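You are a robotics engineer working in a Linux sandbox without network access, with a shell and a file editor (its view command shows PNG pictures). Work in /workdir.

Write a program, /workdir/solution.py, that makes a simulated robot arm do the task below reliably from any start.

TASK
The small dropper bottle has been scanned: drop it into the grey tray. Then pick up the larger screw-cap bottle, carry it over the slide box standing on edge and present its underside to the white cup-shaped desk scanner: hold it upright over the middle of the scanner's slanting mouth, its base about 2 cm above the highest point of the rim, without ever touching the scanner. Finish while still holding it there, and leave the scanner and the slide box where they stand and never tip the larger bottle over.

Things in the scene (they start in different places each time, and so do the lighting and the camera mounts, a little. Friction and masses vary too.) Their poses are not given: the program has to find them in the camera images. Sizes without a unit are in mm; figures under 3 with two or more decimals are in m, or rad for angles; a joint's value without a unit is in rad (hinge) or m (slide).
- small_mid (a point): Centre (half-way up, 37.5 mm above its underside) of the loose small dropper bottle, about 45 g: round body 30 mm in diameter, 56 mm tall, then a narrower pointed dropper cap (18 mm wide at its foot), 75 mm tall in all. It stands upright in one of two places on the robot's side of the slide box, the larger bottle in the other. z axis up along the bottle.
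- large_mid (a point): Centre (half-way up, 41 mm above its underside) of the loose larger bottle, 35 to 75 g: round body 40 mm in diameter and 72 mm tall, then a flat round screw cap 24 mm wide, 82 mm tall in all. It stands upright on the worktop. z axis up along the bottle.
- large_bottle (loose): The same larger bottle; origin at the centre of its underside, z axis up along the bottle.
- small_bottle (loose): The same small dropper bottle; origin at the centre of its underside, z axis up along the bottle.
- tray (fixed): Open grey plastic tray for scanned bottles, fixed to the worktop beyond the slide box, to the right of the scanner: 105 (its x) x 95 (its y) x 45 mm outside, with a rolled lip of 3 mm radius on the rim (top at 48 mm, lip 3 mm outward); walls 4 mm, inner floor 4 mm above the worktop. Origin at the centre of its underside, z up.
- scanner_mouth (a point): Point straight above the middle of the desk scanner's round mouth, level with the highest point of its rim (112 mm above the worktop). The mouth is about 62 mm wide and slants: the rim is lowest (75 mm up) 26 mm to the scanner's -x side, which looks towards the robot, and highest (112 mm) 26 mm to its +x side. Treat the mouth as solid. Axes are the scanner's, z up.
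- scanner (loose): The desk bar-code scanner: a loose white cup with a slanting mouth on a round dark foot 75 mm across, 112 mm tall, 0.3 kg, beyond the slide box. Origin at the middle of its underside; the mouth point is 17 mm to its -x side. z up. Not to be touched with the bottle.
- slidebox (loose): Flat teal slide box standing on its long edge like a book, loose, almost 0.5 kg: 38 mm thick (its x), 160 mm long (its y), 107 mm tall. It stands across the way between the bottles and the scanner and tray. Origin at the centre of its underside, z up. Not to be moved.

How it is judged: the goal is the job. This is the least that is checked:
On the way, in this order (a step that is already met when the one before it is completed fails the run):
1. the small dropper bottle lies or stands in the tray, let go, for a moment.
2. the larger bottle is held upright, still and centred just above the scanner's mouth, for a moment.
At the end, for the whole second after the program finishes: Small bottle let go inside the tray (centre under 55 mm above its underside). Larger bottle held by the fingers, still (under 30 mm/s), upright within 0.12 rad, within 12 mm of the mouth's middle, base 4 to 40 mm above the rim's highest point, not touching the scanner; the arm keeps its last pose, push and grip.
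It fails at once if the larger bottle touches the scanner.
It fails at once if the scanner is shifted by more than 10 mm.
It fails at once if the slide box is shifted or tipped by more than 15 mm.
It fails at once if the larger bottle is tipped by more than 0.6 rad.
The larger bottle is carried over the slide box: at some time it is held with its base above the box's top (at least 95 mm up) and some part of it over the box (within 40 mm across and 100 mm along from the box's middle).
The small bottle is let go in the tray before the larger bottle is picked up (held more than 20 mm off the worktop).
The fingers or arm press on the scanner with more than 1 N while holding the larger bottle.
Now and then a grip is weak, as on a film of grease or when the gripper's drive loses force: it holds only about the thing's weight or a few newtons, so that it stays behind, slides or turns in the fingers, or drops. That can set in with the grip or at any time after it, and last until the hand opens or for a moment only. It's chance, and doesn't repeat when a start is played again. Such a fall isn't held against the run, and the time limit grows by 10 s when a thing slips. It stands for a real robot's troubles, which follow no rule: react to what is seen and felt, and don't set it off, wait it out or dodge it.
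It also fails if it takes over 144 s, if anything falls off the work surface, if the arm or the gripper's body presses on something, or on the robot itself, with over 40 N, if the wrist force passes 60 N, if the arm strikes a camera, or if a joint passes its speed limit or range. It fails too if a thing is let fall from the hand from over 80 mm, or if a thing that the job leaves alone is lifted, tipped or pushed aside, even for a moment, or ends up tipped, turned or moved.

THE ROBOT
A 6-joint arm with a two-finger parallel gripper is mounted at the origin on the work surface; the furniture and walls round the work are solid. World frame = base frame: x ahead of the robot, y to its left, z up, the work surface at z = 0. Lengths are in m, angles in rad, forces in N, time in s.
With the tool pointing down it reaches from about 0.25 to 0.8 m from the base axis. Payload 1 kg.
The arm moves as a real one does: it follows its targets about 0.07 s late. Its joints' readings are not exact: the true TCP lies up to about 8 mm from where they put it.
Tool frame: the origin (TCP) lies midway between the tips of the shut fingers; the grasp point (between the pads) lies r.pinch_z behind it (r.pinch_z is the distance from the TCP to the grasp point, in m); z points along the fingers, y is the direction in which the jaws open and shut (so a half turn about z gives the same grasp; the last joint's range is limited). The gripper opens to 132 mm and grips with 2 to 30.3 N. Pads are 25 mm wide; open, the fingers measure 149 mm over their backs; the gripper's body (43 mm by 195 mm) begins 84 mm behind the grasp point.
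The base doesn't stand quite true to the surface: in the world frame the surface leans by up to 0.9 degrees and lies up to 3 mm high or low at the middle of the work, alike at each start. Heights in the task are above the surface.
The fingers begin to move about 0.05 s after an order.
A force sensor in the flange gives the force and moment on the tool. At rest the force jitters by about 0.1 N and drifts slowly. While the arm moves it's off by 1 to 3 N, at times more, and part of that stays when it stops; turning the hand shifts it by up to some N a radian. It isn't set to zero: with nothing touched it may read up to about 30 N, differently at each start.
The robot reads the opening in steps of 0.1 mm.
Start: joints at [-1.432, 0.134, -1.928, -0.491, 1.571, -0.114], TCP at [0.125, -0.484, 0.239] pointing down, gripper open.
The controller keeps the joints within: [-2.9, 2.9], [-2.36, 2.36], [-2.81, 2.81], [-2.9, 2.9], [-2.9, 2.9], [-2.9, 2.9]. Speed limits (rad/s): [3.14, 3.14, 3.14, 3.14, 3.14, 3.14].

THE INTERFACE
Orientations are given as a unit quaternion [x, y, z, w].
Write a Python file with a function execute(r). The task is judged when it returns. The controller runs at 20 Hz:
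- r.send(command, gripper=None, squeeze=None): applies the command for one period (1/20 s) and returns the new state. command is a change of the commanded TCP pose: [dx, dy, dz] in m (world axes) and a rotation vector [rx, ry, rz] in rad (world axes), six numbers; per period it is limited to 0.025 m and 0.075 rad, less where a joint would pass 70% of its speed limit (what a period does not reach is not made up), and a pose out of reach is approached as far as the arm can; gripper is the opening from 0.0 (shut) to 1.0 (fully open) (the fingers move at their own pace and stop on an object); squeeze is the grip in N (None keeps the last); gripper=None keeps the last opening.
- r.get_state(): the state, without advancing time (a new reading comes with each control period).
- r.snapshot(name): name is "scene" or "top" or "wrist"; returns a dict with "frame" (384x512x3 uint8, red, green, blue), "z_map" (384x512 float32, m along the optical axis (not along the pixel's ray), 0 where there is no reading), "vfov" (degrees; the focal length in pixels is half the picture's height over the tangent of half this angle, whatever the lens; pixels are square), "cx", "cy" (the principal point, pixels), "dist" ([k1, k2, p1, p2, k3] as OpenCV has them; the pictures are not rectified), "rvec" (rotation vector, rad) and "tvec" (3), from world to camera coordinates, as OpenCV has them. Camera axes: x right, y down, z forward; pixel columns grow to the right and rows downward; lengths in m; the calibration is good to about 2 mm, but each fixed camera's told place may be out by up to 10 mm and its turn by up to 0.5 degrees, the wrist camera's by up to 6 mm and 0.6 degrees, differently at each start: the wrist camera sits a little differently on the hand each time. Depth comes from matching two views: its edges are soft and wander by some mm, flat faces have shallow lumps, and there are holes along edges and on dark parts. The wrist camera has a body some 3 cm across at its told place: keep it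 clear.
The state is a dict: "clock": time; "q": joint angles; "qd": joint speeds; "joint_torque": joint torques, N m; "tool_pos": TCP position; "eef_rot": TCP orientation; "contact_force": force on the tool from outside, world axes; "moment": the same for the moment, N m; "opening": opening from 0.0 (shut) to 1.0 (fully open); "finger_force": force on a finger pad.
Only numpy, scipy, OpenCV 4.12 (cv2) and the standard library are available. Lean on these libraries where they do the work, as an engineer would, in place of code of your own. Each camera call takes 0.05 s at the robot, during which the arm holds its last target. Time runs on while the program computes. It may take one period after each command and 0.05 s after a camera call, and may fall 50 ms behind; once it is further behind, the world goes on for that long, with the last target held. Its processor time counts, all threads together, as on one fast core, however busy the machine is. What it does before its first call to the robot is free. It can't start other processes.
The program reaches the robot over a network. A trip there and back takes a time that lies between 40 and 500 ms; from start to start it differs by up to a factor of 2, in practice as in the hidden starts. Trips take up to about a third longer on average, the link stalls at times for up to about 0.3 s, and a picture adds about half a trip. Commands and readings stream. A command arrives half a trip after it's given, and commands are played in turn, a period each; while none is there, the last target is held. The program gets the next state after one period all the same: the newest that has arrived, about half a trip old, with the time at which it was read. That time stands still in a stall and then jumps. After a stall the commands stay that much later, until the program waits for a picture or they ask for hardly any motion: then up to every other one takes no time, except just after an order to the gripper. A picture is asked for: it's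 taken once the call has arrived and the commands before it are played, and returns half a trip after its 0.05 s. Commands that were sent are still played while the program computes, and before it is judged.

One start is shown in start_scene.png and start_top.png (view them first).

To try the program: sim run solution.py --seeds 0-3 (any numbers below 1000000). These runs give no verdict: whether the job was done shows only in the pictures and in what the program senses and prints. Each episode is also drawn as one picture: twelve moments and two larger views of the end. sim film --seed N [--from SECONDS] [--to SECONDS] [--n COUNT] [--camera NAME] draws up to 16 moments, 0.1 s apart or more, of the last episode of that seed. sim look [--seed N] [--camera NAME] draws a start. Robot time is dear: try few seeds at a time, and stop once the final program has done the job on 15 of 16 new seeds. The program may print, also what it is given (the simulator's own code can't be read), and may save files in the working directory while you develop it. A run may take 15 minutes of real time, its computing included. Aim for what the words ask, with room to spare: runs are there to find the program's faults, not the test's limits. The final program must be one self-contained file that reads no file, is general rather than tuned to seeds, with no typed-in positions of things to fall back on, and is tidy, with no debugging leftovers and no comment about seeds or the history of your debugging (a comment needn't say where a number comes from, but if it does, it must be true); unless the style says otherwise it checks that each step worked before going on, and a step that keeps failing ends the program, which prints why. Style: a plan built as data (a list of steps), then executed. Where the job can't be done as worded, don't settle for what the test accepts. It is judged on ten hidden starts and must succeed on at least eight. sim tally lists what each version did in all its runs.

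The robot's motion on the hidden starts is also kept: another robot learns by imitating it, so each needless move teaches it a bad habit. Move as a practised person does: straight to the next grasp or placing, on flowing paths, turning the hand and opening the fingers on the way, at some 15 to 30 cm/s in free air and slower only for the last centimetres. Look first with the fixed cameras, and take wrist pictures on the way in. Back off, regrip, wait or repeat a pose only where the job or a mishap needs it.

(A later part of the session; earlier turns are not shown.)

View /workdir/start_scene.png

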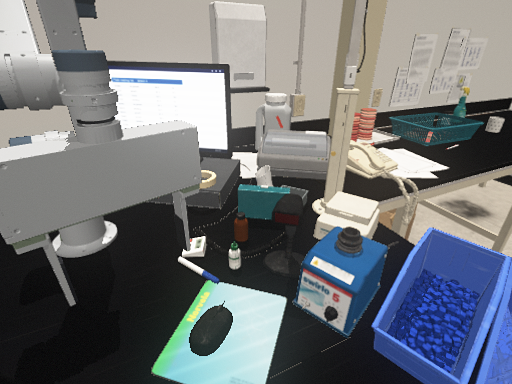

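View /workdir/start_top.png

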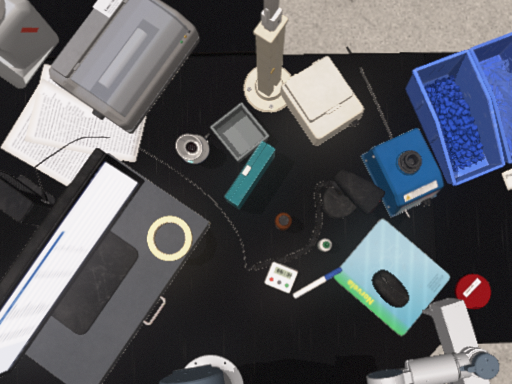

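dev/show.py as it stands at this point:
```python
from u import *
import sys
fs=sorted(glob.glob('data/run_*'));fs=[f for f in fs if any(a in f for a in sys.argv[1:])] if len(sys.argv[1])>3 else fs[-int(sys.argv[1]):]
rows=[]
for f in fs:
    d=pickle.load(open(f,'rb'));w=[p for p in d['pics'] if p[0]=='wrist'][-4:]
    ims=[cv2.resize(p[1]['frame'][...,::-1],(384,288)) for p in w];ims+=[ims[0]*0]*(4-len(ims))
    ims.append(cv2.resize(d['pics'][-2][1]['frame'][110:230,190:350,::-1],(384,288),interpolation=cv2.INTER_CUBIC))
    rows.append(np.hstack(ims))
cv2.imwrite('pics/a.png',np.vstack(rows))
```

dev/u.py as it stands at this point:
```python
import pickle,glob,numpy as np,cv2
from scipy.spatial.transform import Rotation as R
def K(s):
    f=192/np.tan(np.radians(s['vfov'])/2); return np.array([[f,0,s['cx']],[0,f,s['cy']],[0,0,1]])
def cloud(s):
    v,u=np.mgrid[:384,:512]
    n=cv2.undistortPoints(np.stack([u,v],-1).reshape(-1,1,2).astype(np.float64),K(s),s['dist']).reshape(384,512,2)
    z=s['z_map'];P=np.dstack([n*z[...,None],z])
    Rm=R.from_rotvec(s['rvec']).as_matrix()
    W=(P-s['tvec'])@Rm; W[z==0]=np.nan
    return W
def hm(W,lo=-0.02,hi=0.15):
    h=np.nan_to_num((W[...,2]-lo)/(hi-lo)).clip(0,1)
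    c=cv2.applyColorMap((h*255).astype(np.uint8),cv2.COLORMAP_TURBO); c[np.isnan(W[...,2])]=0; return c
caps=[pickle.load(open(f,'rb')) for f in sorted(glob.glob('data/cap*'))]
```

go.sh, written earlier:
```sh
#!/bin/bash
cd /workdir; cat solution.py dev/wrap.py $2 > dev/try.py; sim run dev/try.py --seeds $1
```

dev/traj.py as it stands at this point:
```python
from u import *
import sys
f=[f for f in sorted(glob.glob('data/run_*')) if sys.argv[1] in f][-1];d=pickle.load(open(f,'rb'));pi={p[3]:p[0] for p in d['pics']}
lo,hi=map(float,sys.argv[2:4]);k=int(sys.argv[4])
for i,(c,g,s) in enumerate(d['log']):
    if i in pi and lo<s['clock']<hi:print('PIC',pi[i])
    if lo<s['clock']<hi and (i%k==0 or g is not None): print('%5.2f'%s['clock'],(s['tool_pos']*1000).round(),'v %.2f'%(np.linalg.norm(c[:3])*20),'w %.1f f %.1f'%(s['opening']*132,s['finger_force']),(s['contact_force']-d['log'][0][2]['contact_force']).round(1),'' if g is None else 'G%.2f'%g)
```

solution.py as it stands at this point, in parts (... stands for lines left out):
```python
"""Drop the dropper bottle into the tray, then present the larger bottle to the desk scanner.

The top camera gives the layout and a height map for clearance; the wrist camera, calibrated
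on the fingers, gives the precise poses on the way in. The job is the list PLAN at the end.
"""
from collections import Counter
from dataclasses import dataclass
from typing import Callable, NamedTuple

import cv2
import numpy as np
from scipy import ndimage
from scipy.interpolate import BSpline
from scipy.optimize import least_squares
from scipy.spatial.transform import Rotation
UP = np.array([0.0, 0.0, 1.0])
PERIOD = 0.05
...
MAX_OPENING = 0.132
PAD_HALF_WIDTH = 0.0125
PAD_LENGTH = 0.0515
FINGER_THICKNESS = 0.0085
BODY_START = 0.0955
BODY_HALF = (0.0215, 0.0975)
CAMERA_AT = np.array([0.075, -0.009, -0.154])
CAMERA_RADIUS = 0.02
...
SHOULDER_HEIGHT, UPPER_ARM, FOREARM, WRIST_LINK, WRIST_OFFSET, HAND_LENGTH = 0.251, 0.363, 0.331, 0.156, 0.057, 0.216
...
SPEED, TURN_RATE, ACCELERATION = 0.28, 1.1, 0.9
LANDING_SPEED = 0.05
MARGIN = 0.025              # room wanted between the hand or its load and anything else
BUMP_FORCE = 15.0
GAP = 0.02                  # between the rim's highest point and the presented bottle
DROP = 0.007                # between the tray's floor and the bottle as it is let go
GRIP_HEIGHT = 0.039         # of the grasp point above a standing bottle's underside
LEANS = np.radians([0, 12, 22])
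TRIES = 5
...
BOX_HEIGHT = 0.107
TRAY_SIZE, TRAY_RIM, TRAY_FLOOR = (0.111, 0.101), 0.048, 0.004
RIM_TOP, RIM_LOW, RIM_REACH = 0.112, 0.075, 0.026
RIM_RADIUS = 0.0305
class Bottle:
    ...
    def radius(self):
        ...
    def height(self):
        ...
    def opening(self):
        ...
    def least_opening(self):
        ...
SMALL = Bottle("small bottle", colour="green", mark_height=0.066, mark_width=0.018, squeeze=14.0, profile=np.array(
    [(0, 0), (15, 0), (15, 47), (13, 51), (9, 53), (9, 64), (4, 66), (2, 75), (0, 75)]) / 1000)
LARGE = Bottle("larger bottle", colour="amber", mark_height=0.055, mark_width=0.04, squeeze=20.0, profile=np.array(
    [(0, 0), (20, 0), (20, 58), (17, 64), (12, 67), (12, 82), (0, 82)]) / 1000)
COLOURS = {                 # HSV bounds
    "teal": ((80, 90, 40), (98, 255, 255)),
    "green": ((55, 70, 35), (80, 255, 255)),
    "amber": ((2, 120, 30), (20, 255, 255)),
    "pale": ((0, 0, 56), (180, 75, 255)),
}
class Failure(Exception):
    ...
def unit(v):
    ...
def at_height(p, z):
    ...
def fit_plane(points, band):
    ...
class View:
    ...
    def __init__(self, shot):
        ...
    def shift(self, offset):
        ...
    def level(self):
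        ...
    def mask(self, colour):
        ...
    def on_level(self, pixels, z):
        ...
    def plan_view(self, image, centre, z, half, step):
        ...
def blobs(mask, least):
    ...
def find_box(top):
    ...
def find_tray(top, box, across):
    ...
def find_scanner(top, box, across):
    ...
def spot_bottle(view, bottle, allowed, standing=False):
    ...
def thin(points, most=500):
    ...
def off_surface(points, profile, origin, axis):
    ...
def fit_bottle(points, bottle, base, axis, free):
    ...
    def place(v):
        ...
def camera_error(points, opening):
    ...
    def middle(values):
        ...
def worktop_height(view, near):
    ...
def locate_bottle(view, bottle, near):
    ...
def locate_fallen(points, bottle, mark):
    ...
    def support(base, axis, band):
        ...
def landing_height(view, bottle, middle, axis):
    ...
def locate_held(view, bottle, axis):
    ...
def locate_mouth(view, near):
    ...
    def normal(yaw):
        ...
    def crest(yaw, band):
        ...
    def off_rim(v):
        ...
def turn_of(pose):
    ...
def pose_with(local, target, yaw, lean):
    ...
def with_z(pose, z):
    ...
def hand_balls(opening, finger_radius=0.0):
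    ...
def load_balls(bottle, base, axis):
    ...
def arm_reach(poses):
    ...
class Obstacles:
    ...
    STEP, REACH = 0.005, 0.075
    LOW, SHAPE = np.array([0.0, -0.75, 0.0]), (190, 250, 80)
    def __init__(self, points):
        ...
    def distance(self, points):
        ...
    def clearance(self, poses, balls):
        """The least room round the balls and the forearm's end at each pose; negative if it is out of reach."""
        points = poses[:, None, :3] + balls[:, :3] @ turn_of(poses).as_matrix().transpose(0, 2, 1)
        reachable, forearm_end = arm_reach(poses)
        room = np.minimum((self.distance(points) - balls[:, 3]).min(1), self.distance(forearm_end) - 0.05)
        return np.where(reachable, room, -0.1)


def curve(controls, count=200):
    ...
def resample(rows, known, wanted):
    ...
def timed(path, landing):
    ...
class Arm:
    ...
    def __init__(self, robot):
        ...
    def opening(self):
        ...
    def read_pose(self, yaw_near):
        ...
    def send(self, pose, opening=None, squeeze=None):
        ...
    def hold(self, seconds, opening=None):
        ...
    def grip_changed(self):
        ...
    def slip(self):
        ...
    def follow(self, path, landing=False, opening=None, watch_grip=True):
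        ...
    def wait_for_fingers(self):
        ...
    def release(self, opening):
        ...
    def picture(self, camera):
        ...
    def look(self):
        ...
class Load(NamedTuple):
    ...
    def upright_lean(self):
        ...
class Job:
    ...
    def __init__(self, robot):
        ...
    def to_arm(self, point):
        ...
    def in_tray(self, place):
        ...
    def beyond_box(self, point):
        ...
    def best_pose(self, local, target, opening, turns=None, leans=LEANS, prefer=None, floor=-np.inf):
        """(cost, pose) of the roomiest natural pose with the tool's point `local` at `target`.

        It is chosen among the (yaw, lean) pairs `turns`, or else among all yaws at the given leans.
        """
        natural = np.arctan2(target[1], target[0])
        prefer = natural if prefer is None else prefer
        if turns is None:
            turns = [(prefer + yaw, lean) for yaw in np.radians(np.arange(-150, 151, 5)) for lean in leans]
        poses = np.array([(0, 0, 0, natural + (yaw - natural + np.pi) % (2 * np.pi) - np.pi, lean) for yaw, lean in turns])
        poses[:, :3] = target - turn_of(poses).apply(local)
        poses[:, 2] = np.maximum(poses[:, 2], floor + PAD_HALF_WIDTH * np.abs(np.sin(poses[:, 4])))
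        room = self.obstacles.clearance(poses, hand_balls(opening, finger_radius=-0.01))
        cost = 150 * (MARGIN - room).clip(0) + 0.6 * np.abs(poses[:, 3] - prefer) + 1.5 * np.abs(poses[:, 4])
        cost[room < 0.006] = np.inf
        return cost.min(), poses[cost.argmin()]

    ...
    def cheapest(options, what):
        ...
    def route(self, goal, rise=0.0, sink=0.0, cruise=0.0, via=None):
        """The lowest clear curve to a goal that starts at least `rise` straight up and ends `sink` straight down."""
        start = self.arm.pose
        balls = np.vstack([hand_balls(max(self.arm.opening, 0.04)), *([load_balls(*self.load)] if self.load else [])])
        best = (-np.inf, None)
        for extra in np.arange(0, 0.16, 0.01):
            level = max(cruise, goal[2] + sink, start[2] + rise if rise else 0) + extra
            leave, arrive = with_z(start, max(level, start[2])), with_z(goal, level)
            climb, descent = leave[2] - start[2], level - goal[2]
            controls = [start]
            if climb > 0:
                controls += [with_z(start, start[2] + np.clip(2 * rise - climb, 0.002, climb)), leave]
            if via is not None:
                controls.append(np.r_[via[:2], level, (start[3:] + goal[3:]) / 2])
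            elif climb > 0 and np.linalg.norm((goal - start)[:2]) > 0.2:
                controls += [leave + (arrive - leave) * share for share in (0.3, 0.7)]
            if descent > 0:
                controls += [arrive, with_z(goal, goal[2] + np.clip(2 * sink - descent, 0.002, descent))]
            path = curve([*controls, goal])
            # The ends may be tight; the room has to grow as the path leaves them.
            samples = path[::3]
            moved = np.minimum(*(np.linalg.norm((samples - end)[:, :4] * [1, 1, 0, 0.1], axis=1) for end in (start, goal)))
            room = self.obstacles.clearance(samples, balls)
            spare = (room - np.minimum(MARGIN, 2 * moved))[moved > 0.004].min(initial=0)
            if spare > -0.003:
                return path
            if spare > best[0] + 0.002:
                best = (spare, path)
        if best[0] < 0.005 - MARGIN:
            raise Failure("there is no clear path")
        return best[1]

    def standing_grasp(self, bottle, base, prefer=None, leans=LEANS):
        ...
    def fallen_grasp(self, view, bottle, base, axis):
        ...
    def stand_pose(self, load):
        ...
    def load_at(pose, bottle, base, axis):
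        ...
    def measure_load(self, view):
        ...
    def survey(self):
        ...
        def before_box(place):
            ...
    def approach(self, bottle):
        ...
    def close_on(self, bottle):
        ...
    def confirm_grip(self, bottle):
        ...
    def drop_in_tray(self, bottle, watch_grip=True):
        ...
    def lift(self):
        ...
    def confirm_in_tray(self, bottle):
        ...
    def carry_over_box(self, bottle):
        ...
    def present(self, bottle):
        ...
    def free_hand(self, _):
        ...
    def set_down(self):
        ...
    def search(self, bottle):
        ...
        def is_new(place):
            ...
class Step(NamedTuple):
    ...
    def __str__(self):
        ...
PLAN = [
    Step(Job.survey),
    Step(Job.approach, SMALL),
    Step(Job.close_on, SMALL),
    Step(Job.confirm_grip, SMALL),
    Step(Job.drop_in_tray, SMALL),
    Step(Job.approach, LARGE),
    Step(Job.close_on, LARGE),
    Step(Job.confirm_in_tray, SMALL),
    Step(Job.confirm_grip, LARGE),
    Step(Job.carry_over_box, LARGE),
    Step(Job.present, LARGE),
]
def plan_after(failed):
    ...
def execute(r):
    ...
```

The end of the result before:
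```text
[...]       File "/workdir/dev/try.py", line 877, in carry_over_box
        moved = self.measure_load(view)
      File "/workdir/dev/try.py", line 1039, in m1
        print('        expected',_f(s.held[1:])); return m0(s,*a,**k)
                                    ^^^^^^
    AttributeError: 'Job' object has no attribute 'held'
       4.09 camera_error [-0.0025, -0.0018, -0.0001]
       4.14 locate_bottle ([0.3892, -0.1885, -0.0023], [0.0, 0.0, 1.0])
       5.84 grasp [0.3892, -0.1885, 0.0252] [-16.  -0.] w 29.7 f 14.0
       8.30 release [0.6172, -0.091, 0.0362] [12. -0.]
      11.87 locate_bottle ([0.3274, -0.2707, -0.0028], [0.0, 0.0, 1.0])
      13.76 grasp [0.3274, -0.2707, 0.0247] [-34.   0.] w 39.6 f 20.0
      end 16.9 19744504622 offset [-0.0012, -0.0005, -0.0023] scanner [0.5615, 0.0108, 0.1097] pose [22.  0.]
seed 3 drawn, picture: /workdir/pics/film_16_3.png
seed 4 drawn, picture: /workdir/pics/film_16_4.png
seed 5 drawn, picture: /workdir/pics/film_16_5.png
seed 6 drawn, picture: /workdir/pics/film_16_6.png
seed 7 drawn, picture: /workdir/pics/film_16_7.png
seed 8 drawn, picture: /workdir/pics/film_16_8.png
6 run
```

```bash
cd /workdir; sed -i 's/s.held\[1:\]/s.load[1:]/' dev/wrap.py; wc solution.py; grep -c "^def \|^class " solution.py; grep "^def \|^class " solution.py | sort | uniq -d; python3 dev/traj.py 19731500283 3 16 2; python3 dev/traj.py 19743680531 3.5 16 3; python3 dev/show.py 19731500283 19743680531 19730808845 19744504622
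```

View /workdir/pics/a.png

```text
 1001  5728 48695 solution.py
37
PIC wrist
 3.24 [ 331. -304.  111.] v 0.01 w 65.9 f 0.0 [-1.  -0.1  0.4] 
 3.33 [ 331. -304.  111.] v 0.07 w 65.9 f 0.0 [-0.7 -0.5  0.4] 
 3.44 [ 331. -304.  111.] v 0.16 w 65.9 f 0.0 [-0.7 -0.2  0.3] 
 3.53 [ 331. -304.  111.] v 0.21 w 65.9 f 0.0 [-0.9 -0.4  0.4] 
 3.64 [ 331. -304.  110.] v 0.17 w 65.9 f 0.0 [-0.9 -0.4  0.3] 
 3.73 [ 331. -304.  109.] v 0.12 w 65.9 f 0.0 [-0.7 -0.4  1. ] 
 3.84 [ 331. -304.   99.] v 0.08 w 65.9 f 0.0 [-0.6 -0.9  0.6] 
 3.93 [ 330. -303.   85.] v 0.05 w 65.9 f 0.0 [0.  0.3 0.3] 
 4.03 [ 329. -302.   64.] v 0.01 w 65.9 f 0.0 [-1.1 -0.8 -0.3] 
 4.14 [ 328. -300.   46.] v 0.00 w 65.9 f 0.0 [-0.8  0.1 -0.1] G0.00
 4.22 [ 328. -301.   37.] v 0.00 w 65.9 f 0.0 [-0.8  0.3  0.3] 
 4.33 [ 328. -301.   27.] v 0.00 w 65.9 f 0.0 [-0.8  0.2  0.6] 
 4.43 [ 327. -301.   23.] v 0.00 w 65.9 f 0.0 [-0.9  0.2  0.2] 
 4.53 [ 327. -301.   22.] v 0.00 w 65.9 f 0.0 [-1.  -0.5  0.7] 
 4.64 [ 327. -302.   22.] v 0.00 w 51.0 f 0.0 [-0.6 -0.   0.3] 
 4.74 [ 327. -302.   22.] v 0.00 w 29.7 f 14.1 [-1.1 -0.3  0.7] 
 4.82 [ 327. -302.   22.] v 0.01 w 29.7 f 14.0 [-0.8  0.1  0.7] 
 4.94 [ 327. -302.   22.] v 0.07 w 29.7 f 14.0 [-0.9 -0.2  0.6] 
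 5.00 [ 327. -302.   22.] v 0.16 w 29.7 f 14.0 [-0.8  0.   0.4] 
 5.12 [ 327. -302.   22.] v 0.24 w 29.7 f 14.0 [-0.9 -0.1  0.3] 
 5.22 [ 327. -302.   22.] v 0.28 w 29.7 f 14.0 [-0.9  0.1  0.4] 
 5.34 [ 327. -302.   23.] v 0.28 w 29.7 f 14.0 [-0.9  0.2 -1.4] 
 5.44 [ 326. -301.   30.] v 0.28 w 29.7 f 14.0 [-0.2  0.5 -1.7] 
 5.54 [ 326. -301.   46.] v 0.28 w 29.7 f 14.0 [-0.5 -0.5 -0.2] 
 5.62 [ 326. -301.   66.] v 0.28 w 29.7 f 14.0 [-1.   0.1 -0.7] 
 5.73 [ 326. -301.   97.] v 0.27 w 29.7 f 14.0 [-1.2  0.2 -0.4] 
 5.83 [ 327. -302.  123.] v 0.22 w 29.7 f 14.0 [-2.1 -0.1 -1. ] 
 5.93 [ 327. -302.  154.] v 0.19 w 29.7 f 14.0 [-1.2  0.7 -0.4] 
 6.03 [ 327. -302.  179.] v 0.21 w 29.7 f 14.0 [-1.5 -1.5 -1.3] 
 6.14 [ 330. -300.  211.] v 0.23 w 29.7 f 14.0 [-1.3  0.2 -0.7] 
 6.24 [ 338. -295.  236.] v 0.23 w 29.7 f 14.0 [-1.7  0.4  1.4] 
 6.33 [ 348. -289.  252.] v 0.23 w 29.7 f 14.0 [-1.9  0.2 -0.4] 
 6.44 [ 364. -278.  263.] v 0.23 w 29.7 f 14.0 [-2.3  0.5 -0. ] 
 6.54 [ 381. -265.  265.] v 0.23 w 29.7 f 14.0 [-2.7 -0.6 -0.2] 
 6.64 [ 399. -251.  264.] v 0.23 w 29.7 f 14.0 [-3.3 -0.8 -1.3] 
 6.74 [ 417. -238.  263.] v 0.23 w 29.7 f 14.0 [-2.2  0.5 -1. ] 
 6.84 [ 436. -225.  263.] v 0.23 w 29.7 f 14.0 [-2.4 -0.2  0.5] 
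 6.90 [ 447. -217.  264.] v 0.23 w 29.7 f 14.0 [-3.3 -1.5 -0.4] 
 7.04 [ 474. -198.  264.] v 0.23 w 29.7 f 14.0 [-4.4 -0.1  0.3] 
 7.12 [ 490. -187.  264.] v 0.21 w 29.7 f 14.0 [-3.9 -0.1  0.5] 
 7.23 [ 510. -172.  264.] v 0.19 w 29.7 f 14.0 [-4.4 -0.5 -1.1] 
 7.34 [ 531. -157.  264.] v 0.21 w 29.7 f 14.0 [-4.4 -0.8  0.8] 
 7.43 [ 548. -145.  264.] v 0.25 w 29.7 f 14.0 [-4.2  0.   0.3] 
 7.54 [ 569. -130.  264.] v 0.28 w 29.7 f 14.0 [-4.6 -1.  -1.4] 
 7.62 [ 583. -121.  264.] v 0.28 w 29.7 f 14.0 [-4.8 -1.5 -1.3] 
 7.73 [ 600. -108.  258.] v 0.28 w 29.7 f 14.0 [-4.7 -1.4  0.7] 
 7.84 [ 612. -100.  241.] v 0.28 w 29.7 f 14.0 [-5.6 -1.   0.6] 
 7.94 [622. -95. 221.] v 0.24 w 29.7 f 14.0 [-4.4 -1.5  1.1] 
 8.04 [626. -92. 193.] v 0.17 w 29.7 f 14.0 [-4.7 -1.5 -0.2] 
 8.12 [627. -91. 171.] v 0.12 w 29.7 f 14.0 [-5.9 -1.1 -0. ] 
 8.24 [627. -91. 136.] v 0.09 w 29.7 f 14.0 [-4.6 -0.5 -1. ] 
 8.34 [627. -91. 108.] v 0.05 w 29.7 f 14.0 [-5.7 -1.1  0.2] 
 8.44 [627. -91.  83.] v 0.01 w 29.7 f 14.0 [-5.3 -1.  -0.8] 
 8.53 [627. -91.  66.] v 0.00 w 29.7 f 14.0 [-5.7 -0.7 -0.2] G0.35
 8.64 [627. -91.  53.] v 0.00 w 29.7 f 14.0 [-5.4 -1.6  0.2] 
 8.74 [627. -90.  43.] v 0.00 w 29.7 f 14.0 [-5.3 -0.6  0.2] 
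 8.80 [627. -89.  39.] v 0.01 w 29.7 f 14.0 [-5.2 -1.1 -0.8] 
 8.94 [626. -88.  35.] v 0.07 w 32.5 f 0.0 [-5.2 -1.4 -0.1] 
 9.04 [626. -87.  35.] v 0.16 w 44.0 f 0.0 [-4.8 -1.1  0.3] 
 9.13 [626. -87.  35.] v 0.24 w 45.8 f 0.0 [-5.2 -1.3 -0. ] 
 9.23 [626. -87.  35.] v 0.27 w 45.9 f 0.0 [-5.2 -1.5  0.3] 
 9.33 [626. -87.  35.] v 0.22 w 46.1 f 0.0 [-5.  -1.4  0.2] 
 9.44 [624. -86.  37.] v 0.23 w 46.1 f 0.0 [-4.8 -0.9 -1.7] 
 9.53 [623. -86.  51.] v 0.27 w 46.1 f 0.0 [-5.4 -1.2 -0.1] G0.58
 9.62 [622. -86.  71.] v 0.28 w 46.1 f 0.0 [-5.7 -1.2 -1.1] 
 9.72 [621. -86.  99.] v 0.28 w 46.1 f 0.0 [-5.9 -0.8 -1. ] 
 9.82 [617. -87. 123.] v 0.28 w 46.1 f 0.0 [-4.1 -0.7  1.4] 
 9.93 [595. -94. 134.] v 0.28 w 46.1 f 0.0 [-4.9 -0.3  1.3] 
10.03 [ 568. -102.  132.] v 0.28 w 55.9 f 0.0 [-4.2 -1.  -0. ] 
10.12 [ 543. -110.  131.] v 0.26 w 72.1 f 0.0 [-4.1 -0.6  0.7] 
10.20 [ 524. -117.  131.] v 0.20 w 75.2 f 0.0 [-4.3 -1.3 -0.1] 
10.32 [ 492. -128.  131.] v 0.12 w 75.9 f 0.0 [-5.1 -0.6 -0.7] 
10.43 [ 463. -138.  131.] v 0.09 w 76.0 f 0.0 [-4.8 -0.5 -1.1] 
10.53 [ 440. -146.  131.] v 0.03 w 76.0 f 0.0 [-3.7  0.4 -0.7] 
10.61 [ 418. -153.  131.] v 0.00 w 76.0 f 0.0 [-4.4 -1.7 -0.2] 
PIC wrist
11.38 [ 382. -168.  113.] v 0.03 w 76.0 f 0.0 [-4.5 -0.6  0.3] 
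11.49 [ 382. -169.  113.] v 0.11 w 76.0 f 0.0 [-4.3 -0.3  0.6] 
11.59 [ 382. -169.  113.] v 0.20 w 76.0 f 0.0 [-4.5 -0.5  0.4] 
11.67 [ 382. -169.  113.] v 0.20 w 76.0 f 0.0 [-4.1 -0.5  0.5] 
11.80 [ 382. -169.  112.] v 0.14 w 76.0 f 0.0 [-4.1 -0.5  0.8] 
11.89 [ 382. -169.  108.] v 0.10 w 76.0 f 0.0 [-4.8 -0.6  1.5] 
11.99 [ 382. -170.   97.] v 0.07 w 76.0 f 0.0 [-4.9 -1.5  1.5] 
12.10 [ 382. -170.   75.] v 0.03 w 76.0 f 0.0 [-4.9 -0.8  1. ] 
12.17 [ 381. -169.   60.] v 0.00 w 76.0 f 0.0 [-4.1 -0.1  0.4] 
12.22 [ 380. -169.   50.] v 0.00 w 76.0 f 0.0 [-4.4 -0.3 -0.1] G0.00
PIC top
13.06 [ 381. -169.   24.] v 0.00 w 39.6 f 20.0 [-4.5 -0.6  0.1] 
13.16 [ 381. -169.   24.] v 0.03 w 39.6 f 20.0 [-5.4 -0.4  3.1] 
13.23 [ 381. -169.   24.] v 0.11 w 39.6 f 20.0 [-5.6 -0.1  4.2] 
13.36 [ 381. -169.   24.] v 0.20 w 39.6 f 20.0 [-5.8 -0.1  5.3] 
13.44 [ 381. -169.   24.] v 0.27 w 39.6 f 20.0 [-5.8 -0.1  5.5] 
13.54 [ 381. -169.   24.] v 0.28 w 39.6 f 20.0 [-5.8 -0.2  5.7] 
13.65 [ 379. -168.   24.] v 0.28 w 39.6 f 20.0 [-4.4 -0.6 -1.8] 
13.75 [ 378. -168.   34.] v 0.26 w 39.6 f 20.0 [-3.6 -0.5 -1.1] 
13.86 [ 377. -167.   55.] v 0.25 w 39.6 f 20.0 [-4.2 -1.  -0.8] 
13.95 [ 378. -167.   80.] v 0.24 w 39.6 f 20.0 [-4.9 -0.5 -1.2] 
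14.04 [ 379. -168.  107.] v 0.24 w 39.6 f 20.0 [-4.5 -1.2 -0.7] 
14.16 [ 384. -165.  139.] v 0.22 w 39.6 f 20.0 [-5.1 -0.3  0.7] 
14.23 [ 393. -159.  156.] v 0.21 w 39.6 f 20.0 [-5.6 -1.6  0.2] 
14.36 [ 414. -141.  173.] v 0.19 w 39.6 f 20.0 [-5.6 -2.6  0.9] 
14.46 [ 433. -125.  177.] v 0.18 w 39.6 f 20.0 [-5.7 -0.3 -0.3] 
14.53 [ 444. -114.  176.] v 0.13 w 39.6 f 20.0 [-5.8 -1.   0.5] 
14.66 [466. -94. 175.] v 0.07 w 39.6 f 20.0 [-5.9 -2.9 -0.5] 
14.73 [478. -84. 175.] v 0.02 w 39.6 f 20.0 [-5.9 -1.7 -0. ] 
14.86 [496. -68. 175.] v 0.00 w 39.6 f 20.0 [-6.5 -2.5 -0.7] 
PIC wrist
 3.67 [ 392. -187.  111.] v 0.07 w 65.9 f 0.0 [-2.5  1.1  0.1] 
 3.82 [ 392. -187.  111.] v 0.20 w 65.9 f 0.0 [-2.3  1.2 -0.1] 
 3.92 [ 392. -187.  111.] v 0.17 w 65.9 f 0.0 [-2.7  1.3 -0.1] 
 4.10 [ 393. -189.  109.] v 0.10 w 65.9 f 0.0 [-2.3  1.4  0.9] 
 4.25 [ 392. -191.   92.] v 0.05 w 65.9 f 0.0 [-1.8  1.   0.3] 
 4.42 [ 388. -191.   56.] v 0.00 w 65.9 f 0.0 [-1.2  0.4  0.3] 
 4.46 [ 387. -191.   49.] v 0.00 w 65.9 f 0.0 [-1.4  1.9 -0.7] G0.00
 4.56 [ 387. -191.   38.] v 0.00 w 65.9 f 0.0 [-2.3  1.5  0.2] 
 4.72 [ 387. -192.   27.] v 0.00 w 65.9 f 0.0 [-1.6  1.3  0.6] 
 4.87 [ 386. -191.   24.] v 0.00 w 65.9 f 0.0 [-1.9  1.7  0.8] 
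 5.01 [ 385. -191.   24.] v 0.00 w 47.4 f 0.0 [-2.   1.4  0.6] 
 5.16 [ 385. -191.   24.] v 0.00 w 29.7 f 14.0 [-1.5  1.5  0.9] 
 5.31 [ 385. -191.   24.] v 0.07 w 29.7 f 14.0 [-1.5  1.5  1.6] 
 5.45 [ 385. -191.   24.] v 0.20 w 29.7 f 14.0 [-1.4  1.5  2.3] 
 5.62 [ 385. -191.   24.] v 0.28 w 29.7 f 14.0 [-1.1  1.3  2.8] 
 5.74 [ 384. -191.   25.] v 0.27 w 29.7 f 14.0 [-1.9  1.4 -0.7] 
 5.92 [ 383. -190.   45.] v 0.21 w 29.7 f 14.0 [-2.   0.8 -2.5] 
 6.06 [ 380. -189.   76.] v 0.26 w 29.7 f 14.0 [-2.3  2.2 -2.4] 
 6.21 [ 383. -190.  120.] v 0.27 w 29.7 f 14.0 [-2.6  1.7 -0.8] 
 6.37 [ 399. -186.  155.] v 0.27 w 29.7 f 14.0 [-2.8  1.4  0.3] 
 6.53 [ 432. -172.  165.] v 0.27 w 29.7 f 14.0 [-2.9  1.5 -0.3] 
 6.65 [ 462. -159.  163.] v 0.25 w 29.7 f 14.0 [-1.9  1.4  0.4] 
 6.81 [ 501. -142.  162.] v 0.22 w 29.7 f 14.0 [-3.1  0.5  0. ] 
 6.97 [ 540. -126.  163.] v 0.28 w 29.7 f 14.0 [-3.8  1.4  0.8] 
 7.12 [ 579. -109.  163.] v 0.20 w 29.7 f 14.0 [-3.8  1.9 -0.4] 
 7.28 [608. -97. 154.] v 0.12 w 29.7 f 14.0 [-1.7  2.1  1.8] 
 7.42 [620. -92. 122.] v 0.07 w 29.7 f 14.0 [-3.4  1.4 -0.8] 
 7.55 [622. -92.  88.] v 0.01 w 29.7 f 14.0 [-3.1  1.1 -0.4] 
 7.63 [621. -92.  70.] v 0.00 w 29.7 f 14.0 [-2.2  2.1 -1.2] G0.35
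 7.72 [621. -92.  58.] v 0.00 w 29.7 f 14.0 [-2.5  1.6 -1. ] 
 7.88 [622. -91.  43.] v 0.00 w 29.7 f 14.0 [-2.6  1.6  0.5] 
 8.00 [622. -90.  36.] v 0.03 w 29.7 f 14.0 [-3.1  1.2 -0.1] 
 8.18 [622. -89.  35.] v 0.16 w 40.4 f 0.0 [-3.   1.2 -0.1] 
 8.32 [623. -89.  35.] v 0.26 w 45.8 f 0.0 [-3.3  1.  -0.1] 
 8.46 [623. -88.  35.] v 0.22 w 45.9 f 0.0 [-2.7  0.9  0.1] 
 8.60 [620. -88.  41.] v 0.25 w 46.1 f 0.0 [-2.8  1.7 -1. ] 
 8.76 [619. -88.  72.] v 0.26 w 46.1 f 0.0 [-3.1  0.7 -0.7] 
 8.88 [619. -88. 104.] v 0.26 w 46.1 f 0.0 [-1.4  1.4 -0.2] G0.58
 8.93 [617. -90. 117.] v 0.26 w 46.1 f 0.0 [-2.3  1.8  0. ] 
 9.07 [ 595. -106.  133.] v 0.26 w 46.1 f 0.0 [-2.5  2.4  0.1] 
 9.22 [ 561. -130.  133.] v 0.26 w 46.1 f 0.0 [-2.   2.4 -1.1] 
 9.37 [ 532. -152.  132.] v 0.26 w 55.9 f 0.0 [-2.   1.5 -0.1] 
 9.53 [ 500. -177.  133.] v 0.26 w 75.0 f 0.0 [-2.2  1.9  0.1] 
 9.67 [ 471. -198.  133.] v 0.25 w 75.9 f 0.0 [-2.   2.6 -0.1] 
 9.82 [ 438. -222.  133.] v 0.18 w 76.0 f 0.0 [-2.   1.3 -0.1] 
 9.97 [ 409. -244.  133.] v 0.09 w 76.0 f 0.0 [-0.9  0.8 -0.1] 
10.07 [ 387. -261.  133.] v 0.03 w 76.0 f 0.0 [-2.3  2.2 -1.4] 
PIC wrist
10.93 [ 334. -301.  114.] v 0.03 w 76.0 f 0.0 [-1.3  1.8 -0. ] 
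11.09 [ 333. -301.  114.] v 0.16 w 76.0 f 0.0 [-1.1  1.6 -0.3] 
11.24 [ 333. -301.  114.] v 0.20 w 76.0 f 0.0 [-1.1  1.5 -0. ] 
11.37 [ 333. -302.  113.] v 0.12 w 76.0 f 0.0 [-1.4  1.7  0. ] 
11.37 [ 333. -302.  113.] v 0.07 w 76.0 f 0.0 [-1.4  1.7  0. ] 
11.68 [ 331. -301.   72.] v 0.01 w 76.0 f 0.0 [-1.6  1.4 -1.5] 
11.78 [ 331. -301.   70.] v 0.00 w 76.0 f 0.0 [-1.8  1.6 -0.8] G0.00
PIC top
12.70 [ 332. -303.   24.] v 0.00 w 39.6 f 20.0 [-1.7  1.8 -0.4] 
12.85 [ 332. -303.   24.] v 0.07 w 39.6 f 20.0 [-2.2  2.8  2.9] 
13.00 [ 332. -303.   24.] v 0.20 w 39.6 f 20.0 [-2.4  3.   5.1] 
13.16 [ 332. -303.   24.] v 0.28 w 39.6 f 20.0 [-2.5  3.1  5.6] 
13.31 [ 331. -302.   25.] v 0.27 w 39.6 f 20.0 [-1.2  1.2 -2.6] 
13.45 [ 332. -303.   45.] v 0.25 w 39.6 f 20.0 [-0.7  1.2 -2.2] 
13.60 [ 332. -303.   84.] v 0.24 w 39.6 f 20.0 [-0.8  1.1 -2.2] 
13.76 [ 332. -299.  123.] v 0.24 w 39.6 f 20.0 [-1.7 -0.6 -2.2] 
13.90 [ 346. -284.  153.] v 0.24 w 39.6 f 20.0 [-2.7  0.8 -1.6] 
14.05 [ 366. -256.  168.] v 0.22 w 39.6 f 20.0 [-2.9  0.3 -1.2] 
14.16 [ 382. -235.  172.] v 0.21 w 39.6 f 20.0 [-3.3  1.7 -0.5] 
14.32 [ 406. -203.  176.] v 0.19 w 39.6 f 20.0 [-3.6  1.2 -1. ] 
14.47 [ 428. -175.  177.] v 0.16 w 39.6 f 20.0 [-3.6  1.  -1.5] 
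14.64 [ 450. -146.  176.] v 0.14 w 39.6 f 20.0 [-3.3  1.6 -2.1] 
14.80 [ 469. -121.  176.] v 0.10 w 39.6 f 20.0 [-3.6  2.1 -0.4] 
14.95 [ 485. -100.  176.] v 0.04 w 39.6 f 20.0 [-4.1  0.8  0. ] 
15.09 [498. -83. 176.] v 0.00 w 39.6 f 20.0 [-3.7  0.7  0.5]
```

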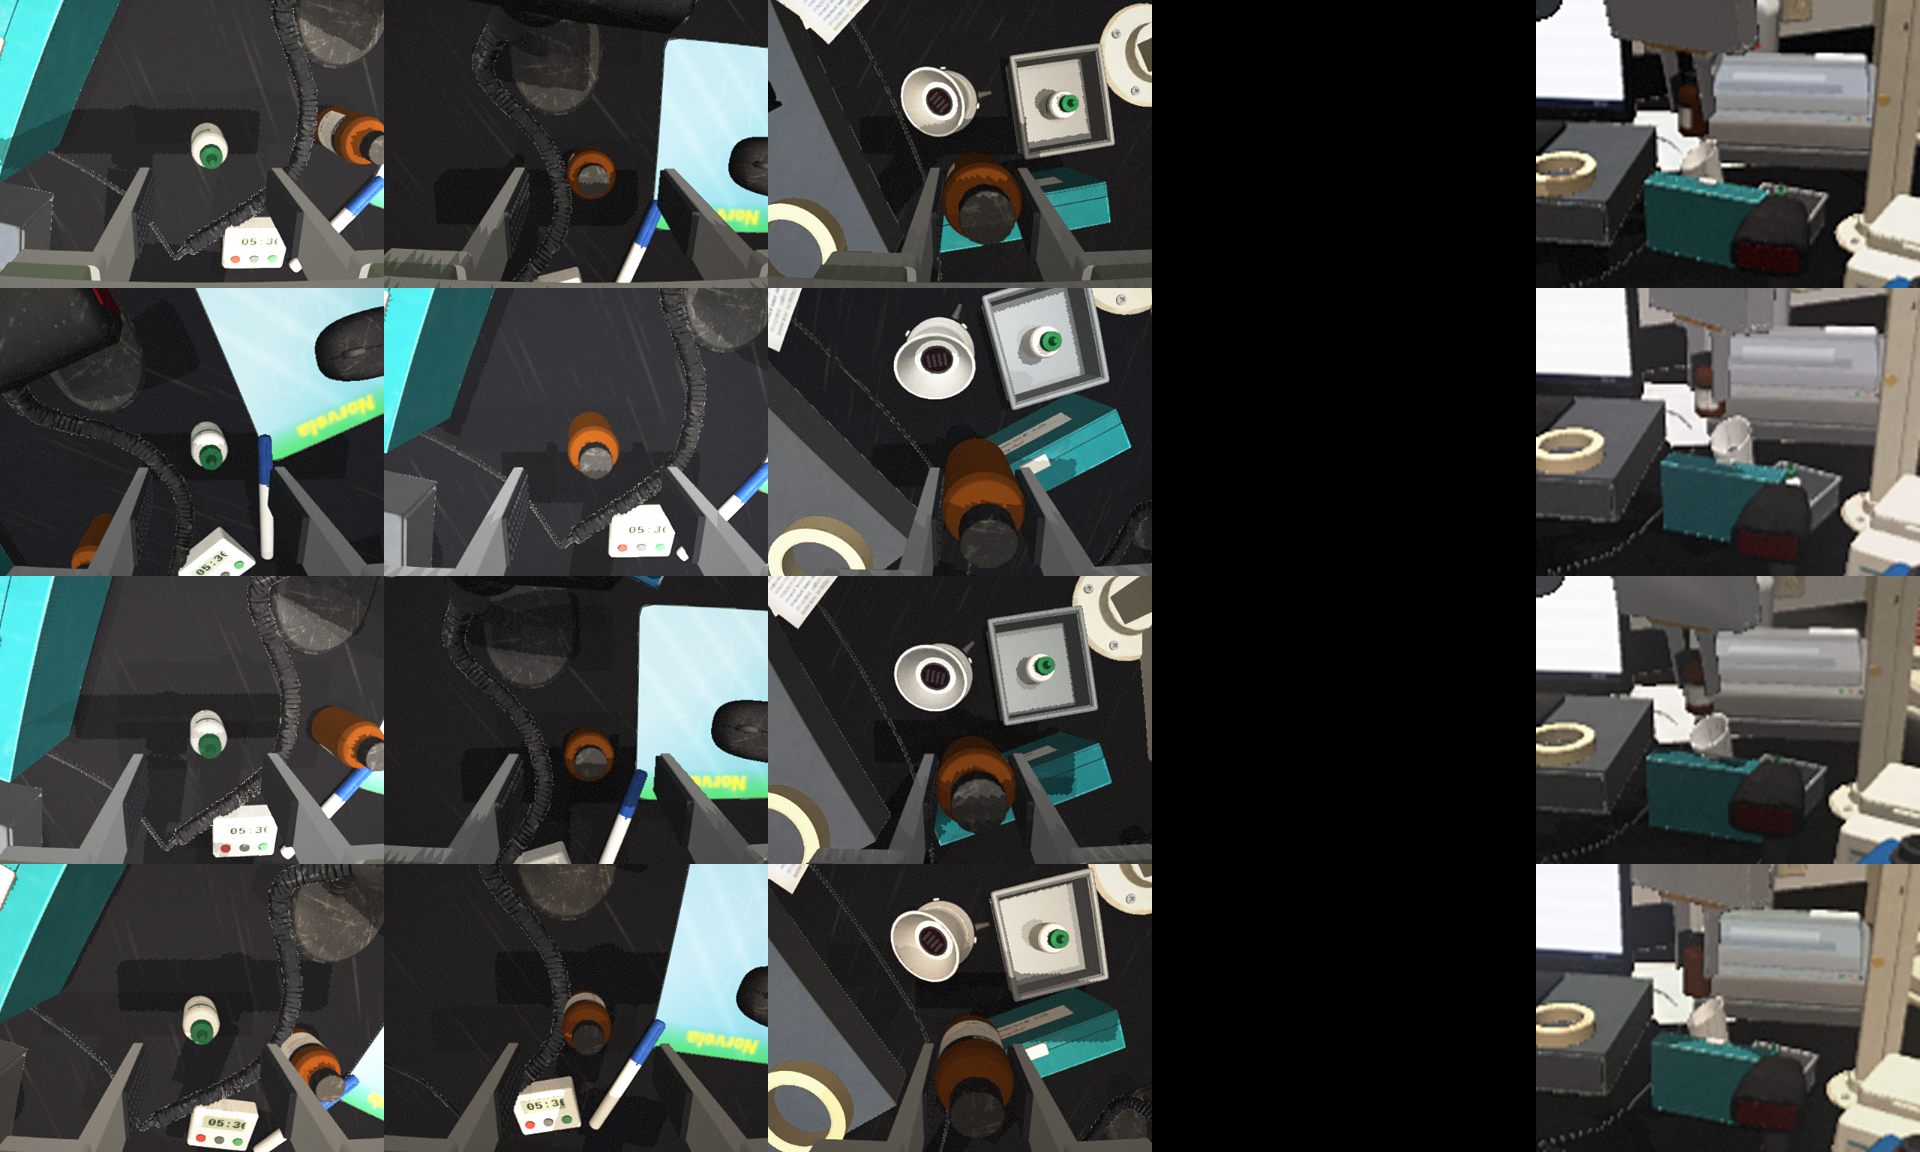

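```bash
cd /workdir; cat > dev/ed.py <<'E'
s=open('/workdir/solution.py').read()
def rep(a,b):
    global s
    assert s.count(a)==1,(s.count(a),a)
    s=s.replace(a,b)
def save(): open('/workdir/solution.py','w').write(s)
E
python3 - <<'E'
exec(open('dev/ed.py').read())
rep("for extra in np.arange(0, 0.16, 0.01):","for extra, straight in product(np.arange(0, 0.16, 0.01), (0.02, 0.45, 0.75)):")
rep("np.clip(2 * rise - climb, 0.002, climb)","np.clip(2 * rise - climb, straight * climb, 0.8 * climb)")
rep("np.clip(2 * sink - descent, 0.002, descent)","np.clip(2 * sink - descent, straight * descent, 0.8 * descent)")
rep("from typing","from itertools import product\nfrom typing")
rep("spare > -0.003","spare > -0.004")
rep("0.6 * np.abs(poses[:, 3] - prefer)","np.abs(poses[:, 3] - prefer)")
save()
E
cat > dev/dry.py <<'E'
from u import *
import sys,time;sys.path.insert(0,'.')
import solution as S
from solution import *
tops=[d['top'] for d in caps]+[pickle.load(open(f,'rb'))['pics'][0][1] for f in sorted(glob.glob('data/run_*'))[6:]]
class Fake:
    pinch_z=.0115
    def __init__(s,x): s.x=x
    def get_state(s): return caps[0]['state']
    def snapshot(s,n): return s.x
    def send(s,*a,**k): return s.get_state()
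for x in tops:
    j=Job(Fake(x));j.survey();a=j.arm;out=[];T=[time.time()]
    def follow(path,landing=False,opening=None,**k):
        dt=time.time()-T[0];balls=np.vstack([hand_balls(.07),*([load_balls(*j.load)] if j.load else [])])
        out.append('z%3d c%2d y%4d l%2d %.1fs cpu%3d'%(path[:,2].max()*1e3,j.obstacles.clearance(path,balls).min()*1e3,*np.degrees(path[-1,3:]).round(),len(timed(path,landing))/20,dt*1e3));a.pose=path[-1];T[0]=time.time()
    a.follow=follow;a.look=lambda:None;a.state=dict(a.state,opening=.4)
    S.locate_bottle=lambda v,b,n:(n,UP);S.locate_mouth=lambda v,n:n;j.measure_load=lambda v:0
    for b in(SMALL,LARGE):
        j.approach(b);j.close_on(b);j.load=j.load_at(j.target[0],b,*j.target[1:])
        j.drop_in_tray(b) if b is SMALL else j.carry_over_box(b)
    print(' | '.join(out))
E
python3 dev/dry.py
```

```text
z238 c24 y -26 l 0 2.1s cpu 17 | z110 c24 y -26 l 0 0.8s cpu  5 | z165 c11 y  -4 l 0 2.5s cpu 15 | z137 c11 y -41 l22 2.2s cpu 16 | z117 c24 y -41 l22 0.9s cpu  3 | z180 c24 y  26 l22 2.5s cpu  3
z238 c24 y -38 l12 1.8s cpu 14 | z110 c24 y -38 l12 0.8s cpu  5 | z165 c10 y   8 l12 2.9s cpu 16 | z137 c10 y -26 l 0 1.9s cpu 16 | z117 c24 y -26 l 0 0.9s cpu  3 | z179 c24 y  22 l 0 2.0s cpu  4
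z238 c24 y -37 l12 1.9s cpu 15 | z110 c24 y -37 l12 0.8s cpu  5 | z165 c16 y  17 l12 2.9s cpu 16 | z137 c16 y -24 l 0 1.9s cpu 11 | z117 c24 y -24 l 0 0.9s cpu  2 | z179 c24 y  17 l 0 1.9s cpu  2
z238 c24 y -20 l 0 1.9s cpu 10 | z110 c24 y -20 l 0 0.8s cpu  4 | z165 c 9 y  -7 l 0 2.7s cpu 10 | z137 c 9 y -17 l 0 1.8s cpu 11 | z117 c24 y -17 l 0 0.9s cpu  2 | z179 c24 y  16 l 0 1.8s cpu  2
z238 c24 y -10 l 0 2.0s cpu 10 | z110 c24 y -10 l 0 0.8s cpu  3 | z165 c12 y  -9 l 0 2.6s cpu 11 | z137 c12 y  -9 l 0 1.8s cpu 11 | z117 c24 y  -9 l 0 0.9s cpu  2 | z179 c24 y  24 l 0 1.9s cpu  2
z238 c24 y -24 l 0 2.1s cpu 17 | z110 c24 y -24 l 0 0.8s cpu  6 | z165 c11 y  -7 l 0 2.4s cpu 15 | z137 c11 y -39 l12 2.2s cpu 17 | z117 c24 y -39 l12 0.9s cpu  4 | z179 c24 y  29 l12 2.5s cpu  4
z238 c24 y -68 l 0 1.5s cpu 14 | z110 c24 y -68 l 0 0.8s cpu  5 | z165 c 7 y -13 l 0 3.0s cpu 13 | z137 c 7 y -24 l 0 1.8s cpu 17 | z117 c24 y -24 l 0 0.9s cpu  3 | z179 c24 y  13 l 0 1.8s cpu  3
z238 c24 y -26 l 0 2.1s cpu  9 | z110 c24 y -26 l 0 0.8s cpu  3 | z165 c11 y  -8 l 0 2.5s cpu 10 | z137 c11 y -41 l12 2.2s cpu 11 | z117 c24 y -41 l12 0.9s cpu  2 | z179 c24 y  25 l12 2.4s cpu  2
z238 c24 y -16 l 0 2.2s cpu 10 | z110 c24 y -16 l 0 0.8s cpu  3 | z165 c10 y  12 l 0 2.5s cpu 10 | z137 c10 y -34 l 0 2.3s cpu 10 | z117 c24 y -34 l 0 0.9s cpu  2 | z179 c24 y  22 l 0 2.3s cpu  2
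```

```bash
cd /workdir; sed -i 's/self.distance(forearm_end) - 0.05)/self.distance(forearm_end) - 0.045)/' solution.py; dev/go.sh 9-10 && dev/go.sh 11-14
```

```text
seed 9: ran (22.11 s, 0.37 s of it while the program computed)
  peaks (forces smoothed over 0.04 s; joint_speed as a share of its limit): {'wrist_N': 2.25, 'joint_speed': 0.36}
  printed:
       4.12 camera_error [-0.001, 0.0026, -0.0008]
       4.16 locate_bottle ([0.3939, -0.1926, -0.0035], [0.0, 0.0, 1.0])
       6.00 grasp [0.3939, -0.1926, 0.024] [1. 0.] w 29.7 f 14.0
       8.41 release [0.6218, -0.0872, 0.035] [-8.  0.]
      11.71 locate_bottle ([0.3487, -0.2919, -0.004], [0.0, 0.0, 1.0])
      13.57 grasp [0.3507, -0.2933, 0.0237] [-35.  12.] w 39.6 f 20.0
            expected ([-0.0081, 0.0, 0.0266], [0.2079, 0.0, -0.9781])
      16.85 locate_held ([-0.0064, 0.0024, 0.0247], [0.1946, 0.0036, -0.9809])
      16.88 locate_mouth [0.5834, 0.0276, 0.1115]
            expected ([-0.0064, 0.0024, 0.0247], [0.1946, 0.0036, -0.9809])
      18.87 locate_held ([-0.0062, 0.0008, 0.0267], [0.1988, 0.0022, -0.98])
    presented: 2.0 mm off the middle, 18 mm above the rim, tilted 0.01 rad
      end 18.9 19824829310 offset [-0.0114, -0.009, -0.0035] scanner [0.5829, 0.0282, 0.1085] pose [26. 12.]
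seed 10: ran (26.26 s, 0.17 s of it while the program computed)
  peaks (forces smoothed over 0.04 s; joint_speed as a share of its limit): {'wrist_N': 1.84, 'joint_speed': 0.34}
  printed:
       3.58 camera_error [-0.0034, -0.003, 0.0024]
       3.58 locate_bottle ([0.3388, -0.2794, -0.0043], [0.0, 0.0, 1.0])
       5.35 grasp [0.3388, -0.2794, 0.0232] [-13.   0.] w 29.7 f 14.0
       8.03 release [0.6253, -0.099, 0.0342] [1. 0.]
      11.12 locate_bottle ([0.3898, -0.1989, -0.0037], [0.0, 0.0, 1.0])
      13.12 grasp [0.3898, -0.1989, 0.0238] [-27.   0.] w 39.9 f 5.3
    confirm grip (larger bottle): the grip is weak: 5.3 N
      13.12 release [0.3898, -0.1989, 0.0238] [-27.   0.]
      16.29 locate_bottle ([0.39, -0.1989, -0.0036], [0.0, 0.0, 1.0])
      18.10 grasp [0.39, -0.1989, 0.0239] [-27.   0.] w 39.6 f 20.0
            expected ([0.0, -0.0, 0.0275], [0.0, 0.0, -1.0])
      21.07 locate_held ([0.0016, 0.0004, 0.0275], [-0.0055, 0.0129, -0.9999])
      21.07 locate_mouth [0.5889, 0.0443, 0.1116]
            expected ([0.0016, 0.0004, 0.0275], [-0.0055, 0.0129, -0.9999])
      23.05 locate_held ([0.0014, -0.0009, 0.0287], [0.0019, 0.0106, -0.9999])
    presented: 1.3 mm off the middle, 20 mm above the rim, tilted 0.01 rad
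      end 23.1 19827592720 offset [-0.0026, -0.008, -0.0043] scanner [0.5864, 0.0435, 0.1077] pose [22.  0.]
seed 9 drawn, picture: /workdir/pics/film_18_9.png
seed 10 drawn, picture: /workdir/pics/film_18_10.png
2 run
seed 11: ran (20.04 s, 0.5 s of it while the program computed)
  peaks (forces smoothed over 0.04 s; joint_speed as a share of its limit): {'wrist_N': 2.61, 'joint_speed': 0.36}
  printed:
       3.56 camera_error [-0.0056, 0.0019, 0.003]
       3.56 locate_bottle ([0.3941, -0.1951, -0.0036], [0.0, 0.0, 1.0])
       5.22 grasp [0.3941, -0.1951, 0.0239] [-26.   0.] w 29.7 f 14.0
       7.60 release [0.6081, -0.0807, 0.0349] [-8.  0.]
      10.69 locate_bottle ([0.3484, -0.2904, -0.0041], [0.0, 0.0, 1.0])
      12.37 grasp [0.3503, -0.2919, 0.0237] [-40.  12.] w 39.6 f 20.0
            expected ([-0.0081, -0.0, 0.0266], [0.2079, 0.0, -0.9781])
      15.48 locate_held ([-0.0076, 0.0023, 0.0261], [0.2168, -0.0038, -0.9762])
      15.54 locate_mouth [0.5886, 0.0266, 0.1107]
            expected ([-0.0076, 0.0023, 0.0261], [0.2168, -0.0038, -0.9762])
      17.28 locate_held ([-0.0072, 0.0001, 0.0274], [0.2164, 0.0052, -0.9763])
    presented: 2.4 mm off the middle, 19 mm above the rim, tilted 0.01 rad
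      end 17.3 19849090909 offset [0.0092, -0.0035, -0.0036] scanner [0.5846, 0.0258, 0.1084] pose [25. 12.]
seed 12: ran (19.27 s, 0.42 s of it while the program computed)
  peaks (forces smoothed over 0.04 s; joint_speed as a share of its limit): {'wrist_N': 2.02, 'joint_speed': 0.36}
  printed:
       3.39 camera_error [0.0016, -0.0, -0.0032]
       3.43 locate_bottle ([0.3284, -0.2732, -0.0051], [0.0, 0.0, 1.0])
       5.08 grasp [0.3284, -0.2732, 0.0224] [-23.   0.] w 29.7 f 14.0
       7.79 release [0.6241, -0.0818, 0.0334] [-7.  0.]
      10.57 locate_bottle ([0.3823, -0.1793, -0.0045], [0.0, 0.0, 1.0])
      12.22 grasp [0.3823, -0.1793, 0.023] [-25.   0.] w 39.6 f 20.0
            expected ([-0.0, -0.0, 0.0275], [0.0, 0.0, -1.0])
      14.72 locate_held ([0.0023, -0.0006, 0.026], [-0.0095, 0.02, -0.9998])
      14.79 locate_mouth [0.5784, 0.0117, 0.1107]
            expected ([0.0023, -0.0006, 0.026], [-0.0095, 0.02, -0.9998])
      16.57 locate_held ([0.0026, -0.0006, 0.0267], [-0.0078, 0.0191, -0.9998])
    presented: 0.6 mm off the middle, 20 mm above the rim, tilted 0.02 rad
      end 16.6 19848841117 offset [-0.0033, -0.0113, -0.0051] scanner [0.5786, 0.0077, 0.1069] pose [15.  0.]
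seed 13: ran (27.83 s, 0.38 s of it while the program computed)
  peaks (forces smoothed over 0.04 s; joint_speed as a share of its limit): {'wrist_N': 1.82, 'joint_speed': 0.36}
  printed:
       3.56 camera_error [-0.0001, 0.0033, -0.0025]
       3.62 locate_bottle ([0.3589, -0.2841, -0.0048], [0.0, 0.0, 1.0])
       5.47 grasp [0.3608, -0.2855, 0.023] [-36.  12.] w 29.7 f 14.0
       8.30 release [0.6219, -0.079, 0.034] [13. 12.]
      11.49 locate_bottle ([0.382, -0.178, -0.0042], [0.0, 0.0, 1.0])
      13.40 grasp [0.382, -0.178, 0.0233] [-25.   0.] w 39.8 f 11.2
    carry over box (larger bottle): the bottle slipped: the fingers went from 40 to 0 mm
      14.60 release [0.4592, -0.0928, 0.1747] [-8.  0.]
      17.48 locate_bottle ([0.3818, -0.1792, -0.004], [0.0, 0.0, 1.0])
      19.43 grasp [0.3818, -0.1792, 0.0235] [-23.   0.] w 39.6 f 20.0
            expected ([0.0, -0.0, 0.0275], [0.0, 0.0, -1.0])
      22.38 locate_held ([0.0007, 0.0021, 0.0275], [-0.0099, -0.0106, -0.9999])
      22.40 locate_mouth [0.573, 0.0308, 0.1106]
            expected ([0.0007, 0.0021, 0.0275], [-0.0099, -0.0106, -0.9999])
      24.56 locate_held ([0.0025, 0.0008, 0.0271], [-0.0161, -0.0004, -0.9999])
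    presented: 2.3 mm off the middle, 20 mm above the rim, tilted 0.02 rad
      end 24.6 19859920738 offset [-0.0121, -0.0101, -0.0048] scanner [0.5729, 0.0327, 0.1072] pose [19.  0.]
seed 14: ran (22.3 s, 0.39 s of it while the program computed)
  peaks (forces smoothed over 0.04 s; joint_speed as a share of its limit): {'wrist_N': 2.76, 'joint_speed': 0.38}
  printed:
       3.93 camera_error [-0.0034, 0.0019, -0.0002]
       3.93 locate_bottle ([0.3892, -0.1772, -0.0036], [0.0, 0.0, 1.0])
       5.79 grasp [0.3892, -0.1772, 0.0239] [-23.   0.] w 29.7 f 14.0
       8.24 release [0.6253, -0.1037, 0.0349] [1. 0.]
      11.72 locate_bottle ([0.3522, -0.3053, -0.0041], [0.0, 0.0, 1.0])
      13.60 grasp [0.3554, -0.3081, 0.0243] [-41.  22.] w 39.6 f 20.0
            expected ([-0.0146, -0.0, 0.0247], [0.3746, 0.0, -0.9272])
      17.02 locate_held ([-0.0142, 0.0029, 0.0217], [0.3928, -0.0241, -0.9193])
      17.07 locate_mouth [0.5814, 0.0355, 0.1115]
            expected ([-0.0142, 0.0029, 0.0217], [0.3928, -0.0241, -0.9193])
      19.03 locate_held ([-0.0149, 0.0014, 0.0246], [0.3848, -0.0067, -0.923])
    presented: 1.6 mm off the middle, 17 mm above the rim, tilted 0.01 rad
      end 19.0 19850816124 offset [0.0008, -0.0142, -0.0036] scanner [0.5789, 0.0378, 0.1084] pose [28. 22.]
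seed 11 drawn, picture: /workdir/pics/film_22_11.png
seed 12 drawn, picture: /workdir/pics/film_22_12.png
seed 13 drawn, picture: /workdir/pics/film_22_13.png
seed 14 drawn, picture: /workdir/pics/film_22_14.png
4 run
```

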